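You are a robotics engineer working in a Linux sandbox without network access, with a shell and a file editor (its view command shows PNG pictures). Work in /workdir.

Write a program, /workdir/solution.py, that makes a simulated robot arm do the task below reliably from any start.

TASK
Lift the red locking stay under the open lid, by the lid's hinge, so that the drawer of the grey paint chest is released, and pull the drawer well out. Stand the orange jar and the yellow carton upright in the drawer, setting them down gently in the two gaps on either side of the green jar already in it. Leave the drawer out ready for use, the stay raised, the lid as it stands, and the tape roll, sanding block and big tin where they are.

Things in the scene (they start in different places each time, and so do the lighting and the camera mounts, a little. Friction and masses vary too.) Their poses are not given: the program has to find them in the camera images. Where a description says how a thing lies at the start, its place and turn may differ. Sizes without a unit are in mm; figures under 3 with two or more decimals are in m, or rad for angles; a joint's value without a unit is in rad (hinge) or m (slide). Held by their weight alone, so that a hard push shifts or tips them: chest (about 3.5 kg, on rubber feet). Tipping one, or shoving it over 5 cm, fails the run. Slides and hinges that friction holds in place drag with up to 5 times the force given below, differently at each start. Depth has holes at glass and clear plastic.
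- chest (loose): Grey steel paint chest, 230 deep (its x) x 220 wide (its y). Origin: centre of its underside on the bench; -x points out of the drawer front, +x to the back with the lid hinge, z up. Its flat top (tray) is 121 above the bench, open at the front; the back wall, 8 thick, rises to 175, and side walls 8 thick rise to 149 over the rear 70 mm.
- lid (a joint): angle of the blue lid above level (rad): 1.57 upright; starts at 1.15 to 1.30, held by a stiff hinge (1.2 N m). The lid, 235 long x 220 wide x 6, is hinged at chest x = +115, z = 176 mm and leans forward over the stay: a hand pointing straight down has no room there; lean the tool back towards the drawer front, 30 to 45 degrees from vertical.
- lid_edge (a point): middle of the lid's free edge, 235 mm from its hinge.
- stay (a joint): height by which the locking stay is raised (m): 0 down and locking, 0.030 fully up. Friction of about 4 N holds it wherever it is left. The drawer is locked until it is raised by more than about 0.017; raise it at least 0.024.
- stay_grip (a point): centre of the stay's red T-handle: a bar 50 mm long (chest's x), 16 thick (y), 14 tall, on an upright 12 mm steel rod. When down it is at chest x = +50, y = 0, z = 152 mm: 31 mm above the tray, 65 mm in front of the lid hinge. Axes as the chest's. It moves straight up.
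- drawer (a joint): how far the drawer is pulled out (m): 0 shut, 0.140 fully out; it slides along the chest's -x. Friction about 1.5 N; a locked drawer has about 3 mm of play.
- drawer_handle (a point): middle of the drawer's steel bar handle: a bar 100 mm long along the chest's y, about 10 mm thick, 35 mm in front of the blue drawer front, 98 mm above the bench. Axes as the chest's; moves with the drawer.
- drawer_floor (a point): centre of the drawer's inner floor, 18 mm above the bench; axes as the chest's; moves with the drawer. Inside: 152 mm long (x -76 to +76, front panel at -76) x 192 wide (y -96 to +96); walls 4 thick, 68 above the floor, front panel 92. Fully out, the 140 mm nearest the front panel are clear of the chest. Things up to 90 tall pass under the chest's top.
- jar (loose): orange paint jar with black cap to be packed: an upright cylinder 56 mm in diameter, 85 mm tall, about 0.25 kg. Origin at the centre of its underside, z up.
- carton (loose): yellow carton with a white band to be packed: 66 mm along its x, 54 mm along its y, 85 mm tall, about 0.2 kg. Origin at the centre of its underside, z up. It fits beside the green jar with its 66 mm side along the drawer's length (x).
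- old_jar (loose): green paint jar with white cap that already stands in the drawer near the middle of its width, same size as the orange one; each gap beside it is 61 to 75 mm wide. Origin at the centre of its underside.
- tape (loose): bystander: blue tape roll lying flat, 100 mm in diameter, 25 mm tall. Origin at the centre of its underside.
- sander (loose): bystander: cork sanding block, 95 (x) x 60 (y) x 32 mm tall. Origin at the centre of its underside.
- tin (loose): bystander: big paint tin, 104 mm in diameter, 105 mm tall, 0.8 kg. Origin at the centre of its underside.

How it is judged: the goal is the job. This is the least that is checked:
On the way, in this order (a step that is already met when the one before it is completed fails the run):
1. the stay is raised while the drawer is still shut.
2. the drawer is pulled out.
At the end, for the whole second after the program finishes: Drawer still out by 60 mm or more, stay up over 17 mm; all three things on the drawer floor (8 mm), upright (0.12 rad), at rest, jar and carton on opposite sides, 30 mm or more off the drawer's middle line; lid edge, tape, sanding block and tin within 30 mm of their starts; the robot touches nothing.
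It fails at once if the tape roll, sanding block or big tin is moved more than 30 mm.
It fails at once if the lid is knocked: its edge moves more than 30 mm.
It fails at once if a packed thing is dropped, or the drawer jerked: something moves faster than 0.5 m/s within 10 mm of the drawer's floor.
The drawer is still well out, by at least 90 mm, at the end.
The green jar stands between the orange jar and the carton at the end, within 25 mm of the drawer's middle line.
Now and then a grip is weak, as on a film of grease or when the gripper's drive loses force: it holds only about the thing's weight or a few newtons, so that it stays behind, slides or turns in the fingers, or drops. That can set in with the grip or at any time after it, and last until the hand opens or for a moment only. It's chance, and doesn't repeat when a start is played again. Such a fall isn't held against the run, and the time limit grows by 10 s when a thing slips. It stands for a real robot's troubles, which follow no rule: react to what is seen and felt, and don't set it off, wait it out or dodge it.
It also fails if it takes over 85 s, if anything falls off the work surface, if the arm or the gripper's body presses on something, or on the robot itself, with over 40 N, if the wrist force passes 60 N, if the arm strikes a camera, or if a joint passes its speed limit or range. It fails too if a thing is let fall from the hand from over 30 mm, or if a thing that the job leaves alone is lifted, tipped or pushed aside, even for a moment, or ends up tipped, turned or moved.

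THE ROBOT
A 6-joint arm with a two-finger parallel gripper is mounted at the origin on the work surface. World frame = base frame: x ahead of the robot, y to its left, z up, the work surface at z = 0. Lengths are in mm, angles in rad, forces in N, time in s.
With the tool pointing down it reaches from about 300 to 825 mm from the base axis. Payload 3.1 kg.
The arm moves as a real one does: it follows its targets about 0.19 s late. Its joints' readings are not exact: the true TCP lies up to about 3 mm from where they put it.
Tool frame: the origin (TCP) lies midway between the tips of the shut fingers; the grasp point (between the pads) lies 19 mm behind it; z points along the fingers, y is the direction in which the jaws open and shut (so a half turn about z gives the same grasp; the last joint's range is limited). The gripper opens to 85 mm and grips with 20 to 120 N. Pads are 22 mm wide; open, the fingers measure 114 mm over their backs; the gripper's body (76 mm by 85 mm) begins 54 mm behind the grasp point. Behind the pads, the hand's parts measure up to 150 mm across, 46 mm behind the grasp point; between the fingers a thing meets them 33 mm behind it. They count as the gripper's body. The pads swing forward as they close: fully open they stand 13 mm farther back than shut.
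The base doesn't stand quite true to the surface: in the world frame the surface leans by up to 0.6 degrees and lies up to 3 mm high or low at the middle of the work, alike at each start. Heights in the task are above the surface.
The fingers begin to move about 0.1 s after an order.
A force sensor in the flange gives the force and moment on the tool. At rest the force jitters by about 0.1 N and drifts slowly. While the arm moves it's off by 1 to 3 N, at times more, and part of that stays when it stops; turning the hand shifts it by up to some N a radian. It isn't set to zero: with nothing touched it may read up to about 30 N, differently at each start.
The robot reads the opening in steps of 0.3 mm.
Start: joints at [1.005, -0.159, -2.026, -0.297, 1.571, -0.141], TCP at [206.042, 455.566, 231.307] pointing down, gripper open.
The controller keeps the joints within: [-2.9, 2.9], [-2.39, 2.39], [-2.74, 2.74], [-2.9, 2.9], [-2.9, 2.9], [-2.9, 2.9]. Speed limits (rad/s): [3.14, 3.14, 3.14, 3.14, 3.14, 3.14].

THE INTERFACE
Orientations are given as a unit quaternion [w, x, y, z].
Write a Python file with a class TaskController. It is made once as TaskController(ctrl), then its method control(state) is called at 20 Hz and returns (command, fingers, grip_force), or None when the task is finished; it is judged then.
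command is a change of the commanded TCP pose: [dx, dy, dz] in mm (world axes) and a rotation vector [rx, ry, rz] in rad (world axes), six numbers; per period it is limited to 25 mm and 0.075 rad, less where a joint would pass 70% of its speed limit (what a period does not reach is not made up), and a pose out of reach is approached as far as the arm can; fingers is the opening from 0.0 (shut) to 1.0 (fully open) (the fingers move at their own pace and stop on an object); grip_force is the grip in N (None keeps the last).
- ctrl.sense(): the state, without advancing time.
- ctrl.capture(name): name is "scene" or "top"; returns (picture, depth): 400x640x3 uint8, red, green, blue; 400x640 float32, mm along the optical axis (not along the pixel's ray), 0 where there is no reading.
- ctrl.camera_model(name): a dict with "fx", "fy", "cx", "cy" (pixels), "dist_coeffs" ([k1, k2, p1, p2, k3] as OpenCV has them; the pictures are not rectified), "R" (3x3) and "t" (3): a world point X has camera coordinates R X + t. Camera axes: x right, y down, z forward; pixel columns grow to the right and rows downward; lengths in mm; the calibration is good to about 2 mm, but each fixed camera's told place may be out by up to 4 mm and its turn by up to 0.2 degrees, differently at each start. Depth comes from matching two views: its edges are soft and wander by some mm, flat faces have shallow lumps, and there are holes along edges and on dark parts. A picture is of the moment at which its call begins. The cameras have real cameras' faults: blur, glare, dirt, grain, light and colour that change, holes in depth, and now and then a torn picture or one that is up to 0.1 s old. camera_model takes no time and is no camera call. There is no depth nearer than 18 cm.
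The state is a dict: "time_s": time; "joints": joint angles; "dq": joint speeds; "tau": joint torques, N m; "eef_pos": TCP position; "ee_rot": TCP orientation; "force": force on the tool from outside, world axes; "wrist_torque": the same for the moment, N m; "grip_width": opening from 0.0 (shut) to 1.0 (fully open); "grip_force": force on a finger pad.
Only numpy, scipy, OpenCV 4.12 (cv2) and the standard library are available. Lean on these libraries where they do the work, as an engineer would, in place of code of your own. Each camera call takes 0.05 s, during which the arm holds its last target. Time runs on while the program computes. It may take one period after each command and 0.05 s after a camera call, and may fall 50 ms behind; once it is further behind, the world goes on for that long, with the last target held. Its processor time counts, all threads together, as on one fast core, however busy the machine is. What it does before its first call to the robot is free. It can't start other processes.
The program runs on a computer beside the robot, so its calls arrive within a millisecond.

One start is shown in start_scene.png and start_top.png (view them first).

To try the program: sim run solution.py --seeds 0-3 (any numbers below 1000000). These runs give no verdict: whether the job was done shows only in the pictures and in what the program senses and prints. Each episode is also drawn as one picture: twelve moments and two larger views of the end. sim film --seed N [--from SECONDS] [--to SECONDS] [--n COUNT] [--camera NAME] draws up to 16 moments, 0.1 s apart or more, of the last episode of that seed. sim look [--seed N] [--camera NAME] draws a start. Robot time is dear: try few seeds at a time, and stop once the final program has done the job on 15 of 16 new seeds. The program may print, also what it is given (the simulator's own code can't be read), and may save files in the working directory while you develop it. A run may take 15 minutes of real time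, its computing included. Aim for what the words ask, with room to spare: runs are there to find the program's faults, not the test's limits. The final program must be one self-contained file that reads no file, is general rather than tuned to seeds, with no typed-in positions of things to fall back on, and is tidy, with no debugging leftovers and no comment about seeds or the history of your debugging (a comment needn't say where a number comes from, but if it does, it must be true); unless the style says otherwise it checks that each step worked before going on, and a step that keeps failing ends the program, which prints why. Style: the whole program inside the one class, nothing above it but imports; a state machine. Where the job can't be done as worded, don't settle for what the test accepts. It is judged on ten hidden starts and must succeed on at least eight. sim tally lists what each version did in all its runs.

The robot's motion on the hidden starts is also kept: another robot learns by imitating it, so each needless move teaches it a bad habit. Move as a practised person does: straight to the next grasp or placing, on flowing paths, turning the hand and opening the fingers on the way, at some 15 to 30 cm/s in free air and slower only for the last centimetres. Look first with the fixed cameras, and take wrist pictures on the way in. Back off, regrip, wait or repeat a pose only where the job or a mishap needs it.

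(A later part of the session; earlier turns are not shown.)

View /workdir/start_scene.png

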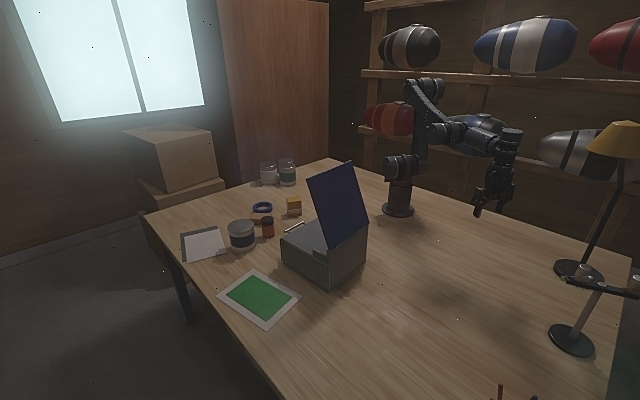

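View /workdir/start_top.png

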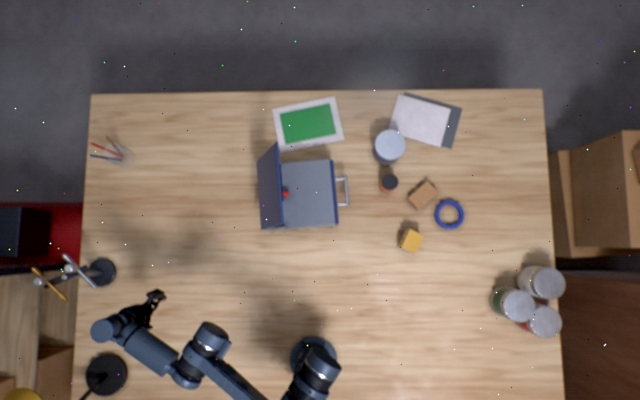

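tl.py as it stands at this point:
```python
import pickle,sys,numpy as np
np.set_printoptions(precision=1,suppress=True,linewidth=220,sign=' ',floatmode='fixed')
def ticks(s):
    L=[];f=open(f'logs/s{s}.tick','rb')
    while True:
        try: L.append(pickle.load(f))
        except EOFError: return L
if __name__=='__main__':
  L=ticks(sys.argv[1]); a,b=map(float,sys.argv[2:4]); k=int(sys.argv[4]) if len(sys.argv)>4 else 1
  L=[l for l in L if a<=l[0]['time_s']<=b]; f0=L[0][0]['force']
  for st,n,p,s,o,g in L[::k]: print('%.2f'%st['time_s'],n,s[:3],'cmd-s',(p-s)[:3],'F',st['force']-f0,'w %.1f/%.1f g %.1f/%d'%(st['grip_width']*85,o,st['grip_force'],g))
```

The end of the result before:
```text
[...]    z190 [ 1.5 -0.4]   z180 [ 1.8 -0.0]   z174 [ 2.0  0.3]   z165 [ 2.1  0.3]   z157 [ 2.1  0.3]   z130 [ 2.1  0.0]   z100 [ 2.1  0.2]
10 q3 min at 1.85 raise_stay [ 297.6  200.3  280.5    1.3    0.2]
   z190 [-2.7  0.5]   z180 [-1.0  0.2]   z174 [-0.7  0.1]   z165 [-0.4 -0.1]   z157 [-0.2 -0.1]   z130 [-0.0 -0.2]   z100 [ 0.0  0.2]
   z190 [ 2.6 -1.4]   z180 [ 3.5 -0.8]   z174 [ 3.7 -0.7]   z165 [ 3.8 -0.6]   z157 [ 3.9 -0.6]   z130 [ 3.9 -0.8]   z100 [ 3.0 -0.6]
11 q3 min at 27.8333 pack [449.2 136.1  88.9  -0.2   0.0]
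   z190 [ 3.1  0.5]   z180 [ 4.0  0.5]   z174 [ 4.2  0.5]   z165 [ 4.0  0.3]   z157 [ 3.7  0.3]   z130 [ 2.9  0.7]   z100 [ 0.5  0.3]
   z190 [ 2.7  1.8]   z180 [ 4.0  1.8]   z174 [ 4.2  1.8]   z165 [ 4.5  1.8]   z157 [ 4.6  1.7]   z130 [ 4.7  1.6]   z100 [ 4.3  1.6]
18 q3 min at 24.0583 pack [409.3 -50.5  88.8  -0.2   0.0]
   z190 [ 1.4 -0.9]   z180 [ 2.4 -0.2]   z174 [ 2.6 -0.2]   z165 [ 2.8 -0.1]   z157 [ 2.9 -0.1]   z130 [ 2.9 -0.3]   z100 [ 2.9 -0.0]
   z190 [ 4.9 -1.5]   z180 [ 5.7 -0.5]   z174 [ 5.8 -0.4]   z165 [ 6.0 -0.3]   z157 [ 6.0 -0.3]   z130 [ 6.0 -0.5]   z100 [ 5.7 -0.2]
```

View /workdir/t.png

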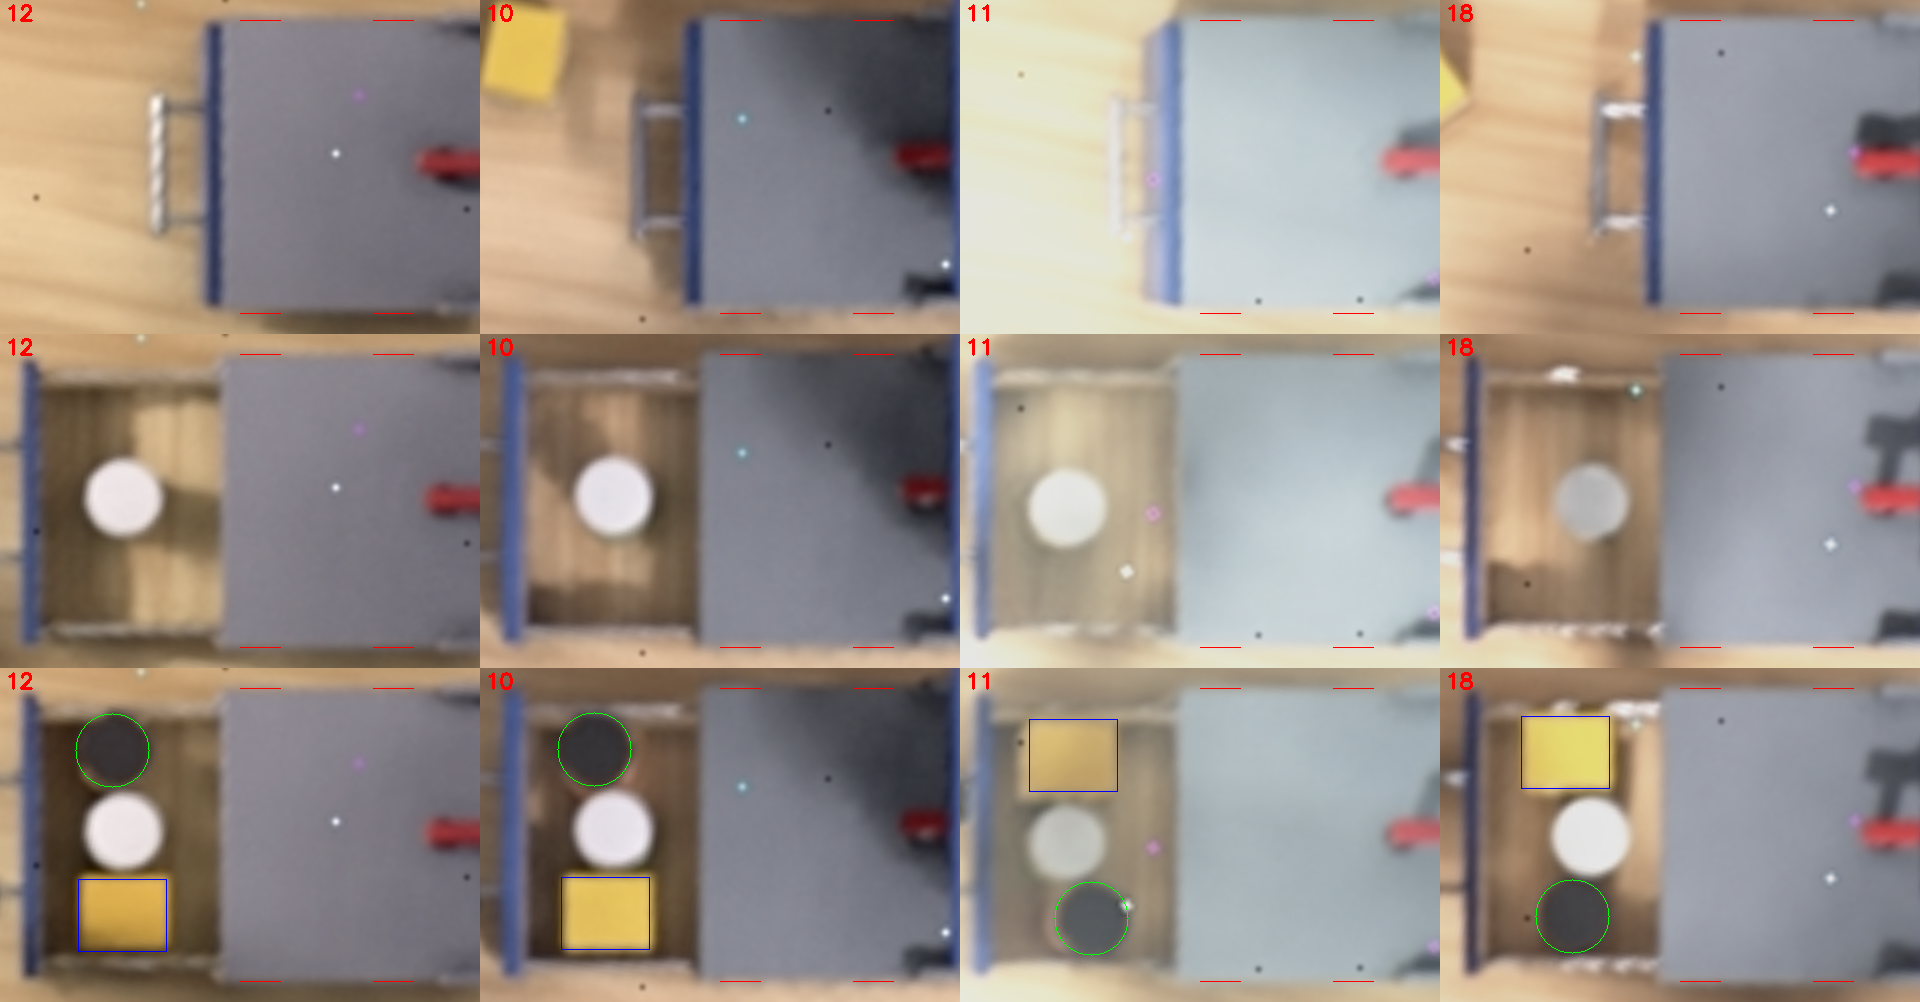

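```bash
cd /workdir; python3 tl.py 18 4.0 6.9; echo; python3 tl.py 12 9.0 11.9 2; python3 tl.py 10 21.8 22.7
```

```text
4.01 raise_stay [ 513.8  159.3  154.9] cmd-s [-0.4  1.4 -0.6] F [ 0.0  0.0  0.0] w 38.0/26.0 g 0.0/20
4.06 raise_stay [ 513.7  159.8  154.7] cmd-s [-0.3  1.0 -0.4] F [-0.3  0.3 -0.2] w 32.3/23.5 g 0.0/20
4.11 raise_stay [ 513.6  160.1  154.6] cmd-s [-0.2  0.7 -0.3] F [-0.0  0.3 -0.3] w 28.8/21.0 g 0.0/20
4.16 raise_stay [ 513.5  160.3  154.5] cmd-s [-0.1  0.4 -0.2] F [-0.0  0.2 -0.4] w 26.1/18.5 g 0.0/20
4.21 raise_stay [ 513.5  160.5  154.4] cmd-s [-0.1  0.3 -0.1] F [-0.1  0.2 -0.5] w 23.7/16.0 g 0.0/20
4.26 raise_stay [ 513.4  160.6  154.4] cmd-s [-0.0  0.2 -0.1] F [-0.2 -0.2 -0.4] w 21.1/13.5 g 0.0/20
4.31 raise_stay [ 513.4  160.6  154.3] cmd-s [-0.0  0.1 -0.0] F [-0.3 -0.1 -0.2] w 18.7/11.0 g 0.0/20
4.36 raise_stay [ 513.4  160.7  154.3] cmd-s [ 0.0  0.0 -0.0] F [-1.5 -0.2  0.4] w 16.0/8.5 g 0.6/20
4.41 raise_stay [ 513.4  160.7  154.3] cmd-s [-0.1  0.0 -0.1] F [-3.3 -1.5  2.1] w 15.4/0.0 g 21.2/20
4.46 raise_stay [ 513.4  160.7  154.4] cmd-s [-0.1  0.0  0.9] F [-2.9 -1.5  1.8] w 15.4/0.0 g 21.1/60
4.51 raise_stay [ 513.4  160.7  154.4] cmd-s [-0.2  0.1  2.4] F [-4.9 -2.3  3.0] w 14.8/0.0 g 63.0/60
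4.56 raise_stay [ 513.4  160.7  154.4] cmd-s [-0.2  0.1  5.1] F [-4.9 -2.7  3.2] w 14.8/0.0 g 63.0/60
4.61 raise_stay [ 513.4  160.7  154.4] cmd-s [-0.2  0.1  7.8] F [-4.8 -2.4  3.1] w 14.8/0.0 g 63.0/60
4.66 raise_stay [ 513.4  160.6  154.4] cmd-s [-0.2  0.1 10.5] F [-3.7 -1.9  2.0] w 14.8/0.0 g 62.8/60
4.71 raise_stay [ 513.0  160.5  154.5] cmd-s [  0.4   0.2  13.2] F [10.3  2.0 -7.1] w 14.8/0.0 g 61.1/60
4.76 raise_stay [ 512.1  160.5  154.6] cmd-s [  1.5   0.2  15.9] F [ 14.3   2.1 -12.4] w 14.8/0.0 g 60.8/60
4.81 raise_stay [ 510.9  160.4  154.9] cmd-s [  2.8   0.3  18.3] F [ 13.0   1.1 -14.1] w 14.8/0.0 g 60.8/60
4.86 raise_stay [ 510.3  160.4  156.3] cmd-s [  3.7   0.2  19.6] F [ 12.7   0.6 -13.9] w 14.8/0.0 g 60.9/60
4.91 raise_stay [ 510.1  160.4  158.3] cmd-s [  4.1   0.2  20.3] F [ 13.7   0.8 -14.0] w 14.8/0.0 g 60.9/60
4.96 raise_stay [ 510.2  160.4  160.7] cmd-s [  4.2   0.1  20.5] F [ 12.0   0.1 -14.0] w 14.8/0.0 g 61.0/60
5.01 raise_stay [ 510.2  160.4  163.1] cmd-s [  4.3   0.1  19.8] F [ 11.4   0.5 -14.1] w 14.8/0.0 g 61.0/60
5.06 raise_stay [ 510.2  160.4  165.5] cmd-s [  4.5   0.1  18.3] F [ 10.1  -0.2 -14.5] w 14.8/0.0 g 61.0/60
5.11 raise_stay [ 510.2  160.4  167.9] cmd-s [  4.5   0.0  16.4] F [  8.4  -0.3 -14.0] w 14.8/0.0 g 61.1/60
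5.16 raise_stay [ 510.3  160.5  169.9] cmd-s [  4.6   0.0  14.8] F [  7.7  -0.3 -13.7] w 14.8/0.0 g 61.1/60
5.21 raise_stay [ 510.3  160.5  171.5] cmd-s [ 4.7 -0.0 13.7] F [  7.3  -0.6 -13.8] w 14.8/0.0 g 61.1/60
5.26 raise_stay [ 510.3  160.5  172.6] cmd-s [ 4.7 -0.0 13.0] F [  6.7  -0.4 -13.9] w 14.8/0.0 g 61.1/60
5.31 raise_stay [ 510.3  160.5  173.5] cmd-s [ 4.8 -0.1 12.6] F [  6.6  -0.4 -13.6] w 14.8/0.0 g 61.2/60
5.36 raise_stay [ 510.4  160.5  174.1] cmd-s [ 4.8 -0.1 12.4] F [  6.2  -0.6 -13.7] w 14.8/0.0 g 61.2/60
5.41 raise_stay [ 510.4  160.5  174.6] cmd-s [ 4.9 -0.1 12.3] F [  5.9  -0.4 -13.7] w 14.8/0.0 g 61.2/60
5.46 raise_stay [ 510.4  160.5  175.1] cmd-s [ 4.9 -0.1 12.3] F [  5.3  -0.4 -13.8] w 14.8/0.0 g 61.2/60
5.51 raise_stay [ 510.4  160.5  175.5] cmd-s [ 5.0 -0.1 12.4] F [  5.1  -0.6 -13.8] w 14.8/0.0 g 61.2/60
5.56 raise_stay [ 510.4  160.5  175.9] cmd-s [ 5.0 -0.1 12.4] F [  4.7  -0.5 -13.6] w 14.8/0.0 g 61.2/60
5.61 raise_stay [ 510.5  160.5  176.3] cmd-s [ 5.0 -0.1 12.4] F [  3.3  -0.3 -14.3] w 14.8/0.0 g 61.2/60
5.66 raise_stay [ 510.6  160.5  177.3] cmd-s [ 4.8 -0.2 11.9] F [ -1.3  -1.0 -14.0] w 14.8/0.0 g 61.3/60
5.71 raise_stay [ 510.7  160.5  178.4] cmd-s [ 4.6 -0.2 11.2] F [ -5.6  -1.9 -14.0] w 14.8/0.0 g 61.3/60
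5.76 raise_stay [ 510.9  160.6  179.5] cmd-s [ 4.4 -0.2 10.6] F [ -9.6  -2.7 -14.0] w 14.8/0.0 g 61.3/60
5.81 raise_stay [ 510.9  160.6  180.3] cmd-s [ 4.2 -0.2 10.3] F [-10.6  -2.6 -13.7] w 14.8/0.0 g 61.4/60
5.86 raise_stay [ 510.9  160.6  180.8] cmd-s [ 4.1 -0.2 10.2] F [-10.3  -2.7 -13.7] w 14.8/0.0 g 61.4/60
5.91 raise_stay [ 510.9  160.6  181.4] cmd-s [ 4.0 -0.2 10.1] F [-10.4  -2.5 -13.9] w 14.8/0.0 g 61.3/60
5.96 raise_stay [ 510.9  160.6  181.9] cmd-s [ 3.9 -0.1 10.0] F [ -9.8  -2.6 -13.7] w 14.8/0.0 g 61.3/60
6.01 raise_stay [ 510.8  160.6  182.4] cmd-s [ 3.8 -0.1  9.9] F [ -9.5  -2.6 -13.6] w 14.8/0.0 g 61.4/60
6.06 raise_stay [ 510.8  160.6  183.0] cmd-s [ 3.8 -0.1  9.8] F [ -8.8  -2.6 -13.8] w 14.8/0.0 g 61.4/60
6.11 raise_stay [ 510.8  160.6  183.5] cmd-s [ 3.7 -0.1  9.7] F [ -8.3  -2.6 -13.8] w 14.8/0.0 g 61.4/60
6.16 raise_stay [ 510.8  160.6  184.1] cmd-s [ 3.6 -0.1  9.6] F [ -8.0  -2.7 -13.8] w 14.8/0.0 g 61.3/60
6.21 raise_stay [ 510.7  160.6  184.6] cmd-s [ 3.6 -0.0  9.5] F [ -7.3  -2.0 -14.3] w 14.8/0.0 g 61.2/60
6.26 raise_stay [ 510.6  160.5  184.7] cmd-s [ 3.7  0.0  9.9] F [ -2.3  -0.8 -18.6] w 14.8/0.0 g 60.6/60
6.31 raise_stay [ 510.5  160.5  184.8] cmd-s [ 0.0  0.0 -3.0] F [  1.0   0.7 -23.4] w 14.8/0.0 g 60.0/60
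6.36 raise_stay [ 510.4  160.5  184.8] cmd-s [ 0.1  0.0 -3.1] F [  3.0   1.5 -28.6] w 14.8/40.0 g 59.4/60
6.41 raise_stay [ 510.4  160.5  184.8] cmd-s [ 0.1  0.0 -3.1] F [  3.3   1.3 -28.3] w 14.8/40.0 g 59.5/60
6.46 raise_stay [ 510.7  160.4  185.1] cmd-s [-0.2  0.1 -3.3] F [ -1.8  -1.4 -32.9] w 14.8/40.0 g 59.0/60
6.51 raise_stay [ 513.9  161.6  191.6] cmd-s [-3.4 -1.1 -9.9] F [-8.0  1.1 -3.9] w 20.8/40.0 g 5.0/60
6.56 raise_stay [ 515.5  163.8  195.0] cmd-s [ -5.0  -3.3 -13.3] F [ 2.0  0.9  1.6] w 28.2/40.0 g 0.0/60
6.61 raise_stay [ 514.5  165.1  194.0] cmd-s [ -4.1  -4.6 -12.3] F [ 0.5  0.5  0.2] w 35.6/40.0 g 0.0/60
6.66 pick [ 513.4  166.0  192.4] cmd-s [-3.1 -6.1 -9.8] F [ 0.3  0.1  0.6] w 39.7/40.0 g 0.0/60
6.71 pick [ 512.4  166.2  190.3] cmd-s [-2.2 -7.3 -6.5] F [-0.4  1.0  0.3] w 40.0/40.0 g 0.0/60
6.76 pick [ 511.8  165.4  188.6] cmd-s [-2.0 -8.4 -2.2] F [-0.3  0.3 -0.2] w 40.0/40.0 g 0.0/60
6.81 pick [ 511.5  164.3  187.6] cmd-s [ -2.2 -10.0   2.4] F [-0.2  1.0 -0.4] w 40.0/40.0 g 0.0/60
6.86 pick [ 511.8  162.8  187.3] cmd-s [ -3.1 -12.1   7.3] F [-0.1  0.9  0.4] w 40.0/40.0 g 0.0/60

9.03 pull_drawer [ 442.9   15.3  139.8] cmd-s [ -1.0  -0.3 -20.9] F [ 0.0  0.0  0.0] w 26.1/26.0 g 0.0/40
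9.12 pull_drawer [ 442.9   14.6  130.8] cmd-s [ -1.0   0.4 -18.3] F [-0.0 -0.4 -0.1] w 26.1/26.0 g 0.0/40
9.22 pull_drawer [ 443.0   14.5  123.3] cmd-s [ -1.1   0.5 -15.6] F [-0.4 -0.5  0.3] w 26.1/26.0 g 0.0/40
9.32 pull_drawer [ 442.6   14.3  116.0] cmd-s [-0.7  0.7 -9.2] F [-0.5  0.2  0.2] w 26.1/26.0 g 0.0/40
9.43 pull_drawer [ 442.2   14.2  110.8] cmd-s [-0.3  0.7 -4.0] F [-0.9 -0.2 -0.7] w 26.1/26.0 g 0.0/40
9.53 pull_drawer [ 442.1   14.2  108.5] cmd-s [-0.3 -0.1 -1.6] F [-0.2 -0.4 -0.1] w 26.1/24.7 g 0.0/40
9.78 pull_drawer [ 442.0   14.1  107.1] cmd-s [-0.8 -3.4 -0.3] F [-0.5  0.0  0.2] w 26.1/19.8 g 0.0/40
9.88 pull_drawer [ 441.8   14.1  106.9] cmd-s [-1.1 -7.3 -0.0] F [-0.4  0.0  0.3] w 22.5/14.1 g 0.0/40
9.97 pull_drawer [ 441.1   12.5  106.2] cmd-s [ -1.3 -11.3   0.7] F [-0.5  0.7  0.0] w 17.2/13.0 g 0.0/40
10.07 pull_drawer [ 440.7   10.7  105.5] cmd-s [ -2.4 -19.8   1.4] F [ 1.1  6.1  0.8] w 13.1/13.0 g 0.5/40
10.18 pull_drawer [ 440.0    5.6  105.4] cmd-s [ -3.9 -29.9   1.4] F [ 0.0  3.2  1.0] w 13.1/13.0 g 1.7/40
10.28 pull_drawer [438.5  -4.9 105.5] cmd-s [ -4.8 -35.9   1.3] F [-0.4  4.6 -0.6] w 13.1/13.0 g 2.0/40
10.38 pull_drawer [436.5 -19.4 105.6] cmd-s [ -5.2 -37.9   1.2] F [-3.1  4.2 -0.0] w 13.1/13.0 g 1.6/40
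10.47 pull_drawer [434.3 -34.9 105.6] cmd-s [ -5.5 -38.9   1.2] F [-3.1  3.9 -0.2] w 13.1/13.0 g 1.7/40
10.57 pull_drawer [432.1 -51.1 105.7] cmd-s [ -5.7 -39.2   1.1] F [-2.6  4.2 -0.4] w 13.1/13.0 g 1.7/40
10.68 pull_drawer [429.7 -67.5 105.7] cmd-s [ -5.6 -38.0   1.1] F [-2.9  3.9  0.7] w 13.1/13.0 g 1.7/40
10.78 pull_drawer [427.1 -83.7 105.9] cmd-s [ -4.5 -32.2   0.9] F [ 2.6  2.6 -2.3] w 13.1/13.0 g 1.6/40
10.88 pull_drawer [424.1 -98.0 106.1] cmd-s [ -2.4 -23.3   0.8] F [ 2.4  2.1 -0.5] w 13.1/13.0 g 1.4/40
10.97 pull_drawer [ 421.9 -109.3  106.0] cmd-s [ -0.4 -14.3   0.9] F [ 2.0  2.3  1.1] w 13.1/13.0 g 1.3/40
11.07 pull_drawer [ 420.9 -116.8  106.0] cmd-s [ 0.2 -9.0  0.9] F [ 0.1  3.0  0.2] w 13.1/13.0 g 1.2/40
11.18 pull_drawer [ 420.5 -121.2  106.0] cmd-s [ 0.3 -6.7  0.9] F [-2.2  2.3  0.1] w 13.1/13.0 g 1.2/40
11.28 pull_drawer [ 420.3 -124.2  106.0] cmd-s [ 0.0  0.0  0.0] F [-2.9  3.0 -0.2] w 13.1/13.0 g 1.2/40
11.38 pull_drawer [ 420.2 -126.3  106.1] cmd-s [ 0.1  2.1 -0.1] F [-1.6  1.2 -0.7] w 13.1/24.0 g 0.8/40
11.47 pull_drawer [ 420.3 -126.6  106.3] cmd-s [ 0.1  2.4 -0.3] F [-0.6 -0.2  0.4] w 19.0/24.0 g 0.0/40
11.57 pick [ 420.3 -126.7  106.3] cmd-s [ 0.1  2.4  2.3] F [-0.4  0.0  0.6] w 24.0/24.0 g 0.0/40
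11.68 pick [ 420.3 -126.6  106.3] cmd-s [  0.1   2.4  10.0] F [-0.2  0.0  0.2] w 24.0/24.0 g 0.0/40
11.78 pick [ 419.8 -125.8  108.0] cmd-s [  0.5   1.6  21.2] F [-0.6  0.1  0.1] w 24.0/24.0 g 0.0/40
11.88 pick [ 419.3 -124.9  114.1] cmd-s [  1.0   0.7  30.2] F [-0.3  0.3 -1.1] w 24.0/24.0 g 0.0/40
21.85 pick [ 490.8 -442.1   72.8] cmd-s [-0.4  0.8 -1.5] F [ 0.0  0.0  0.0] w 54.9/0.0 g 43.0/40
21.90 pack [ 490.9 -441.7   72.5] cmd-s [-0.5  0.5 -0.2] F [-0.8  1.9  4.4] w 54.9/0.0 g 43.8/40
21.95 pack [ 490.9 -441.8   72.5] cmd-s [-0.5  0.5  1.4] F [-1.3  2.4  2.1] w 54.9/0.0 g 43.7/40
22.00 pack [ 490.9 -441.8   72.5] cmd-s [-0.5  0.5  4.6] F [-1.4  2.2  2.0] w 54.9/0.0 g 43.7/40
22.05 pack [ 490.8 -441.8   72.5] cmd-s [-0.5  0.6  9.1] F [-0.7  1.3  1.3] w 54.9/0.0 g 43.6/40
22.10 pack [ 490.7 -441.7   72.2] cmd-s [-0.3  0.5 15.2] F [-0.6  0.9  0.1] w 55.5/0.0 g 13.8/40
22.15 pack [ 489.8 -441.1   71.4] cmd-s [ 0.5 -0.2 23.1] F [-0.7  0.3 -1.2] w 55.8/0.0 g 5.1/40
22.20 pack [ 488.6 -440.1   71.5] cmd-s [ 1.7 -1.1 31.3] F [-1.2  0.8 -3.4] w 55.8/0.0 g 4.0/40
22.25 pack [ 488.2 -439.2   74.4] cmd-s [ 2.2 -1.9 38.1] F [-0.8  1.2 -2.6] w 55.8/0.0 g 4.4/40
22.30 pack [ 487.6 -438.6   79.1] cmd-s [ 2.9 -2.0 44.4] F [-1.7  1.3 -2.2] w 55.8/0.0 g 4.5/40
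22.35 pack [ 487.6 -438.5   85.6] cmd-s [ 3.4 -0.6 49.9] F [-1.3  1.7 -1.6] w 55.8/0.0 g 2.7/40
22.40 pack [ 488.1 -438.6   94.1] cmd-s [  3.7   2.3  54.5] F [-1.4  2.6 -2.5] w 55.5/0.0 g 2.2/40
22.45 pack [ 488.4 -438.6  103.3] cmd-s [  4.7   6.2  57.5] F [-2.1 -0.5 -2.0] w 54.3/0.0 g 0.4/40
22.50 inspect [ 488.8 -438.0  113.5] cmd-s [  4.3   5.6  48.2] F [-1.0  0.8 -2.2] w 46.6/0.0 g 0.0/20
22.55 inspect [ 489.5 -436.6  124.7] cmd-s [  3.6   4.2  38.7] F [-1.0  1.0 -2.8] w 38.9/0.0 g 0.0/20
22.60 inspect [ 490.7 -435.1  136.2] cmd-s [  2.3   2.7  30.4] F [-1.4  2.2 -0.7] w 31.1/0.0 g 0.0/20
22.65 inspect [ 492.0 -433.7  145.5] cmd-s [  1.1   1.3  25.6] F [-0.8  1.1 -0.4] w 23.1/0.0 g 0.0/20
22.70 inspect [ 492.6 -432.1  151.3] cmd-s [ 0.5 -0.3 25.5] F [-1.2  1.5 -1.3] w 15.1/0.0 g 0.0/20
```

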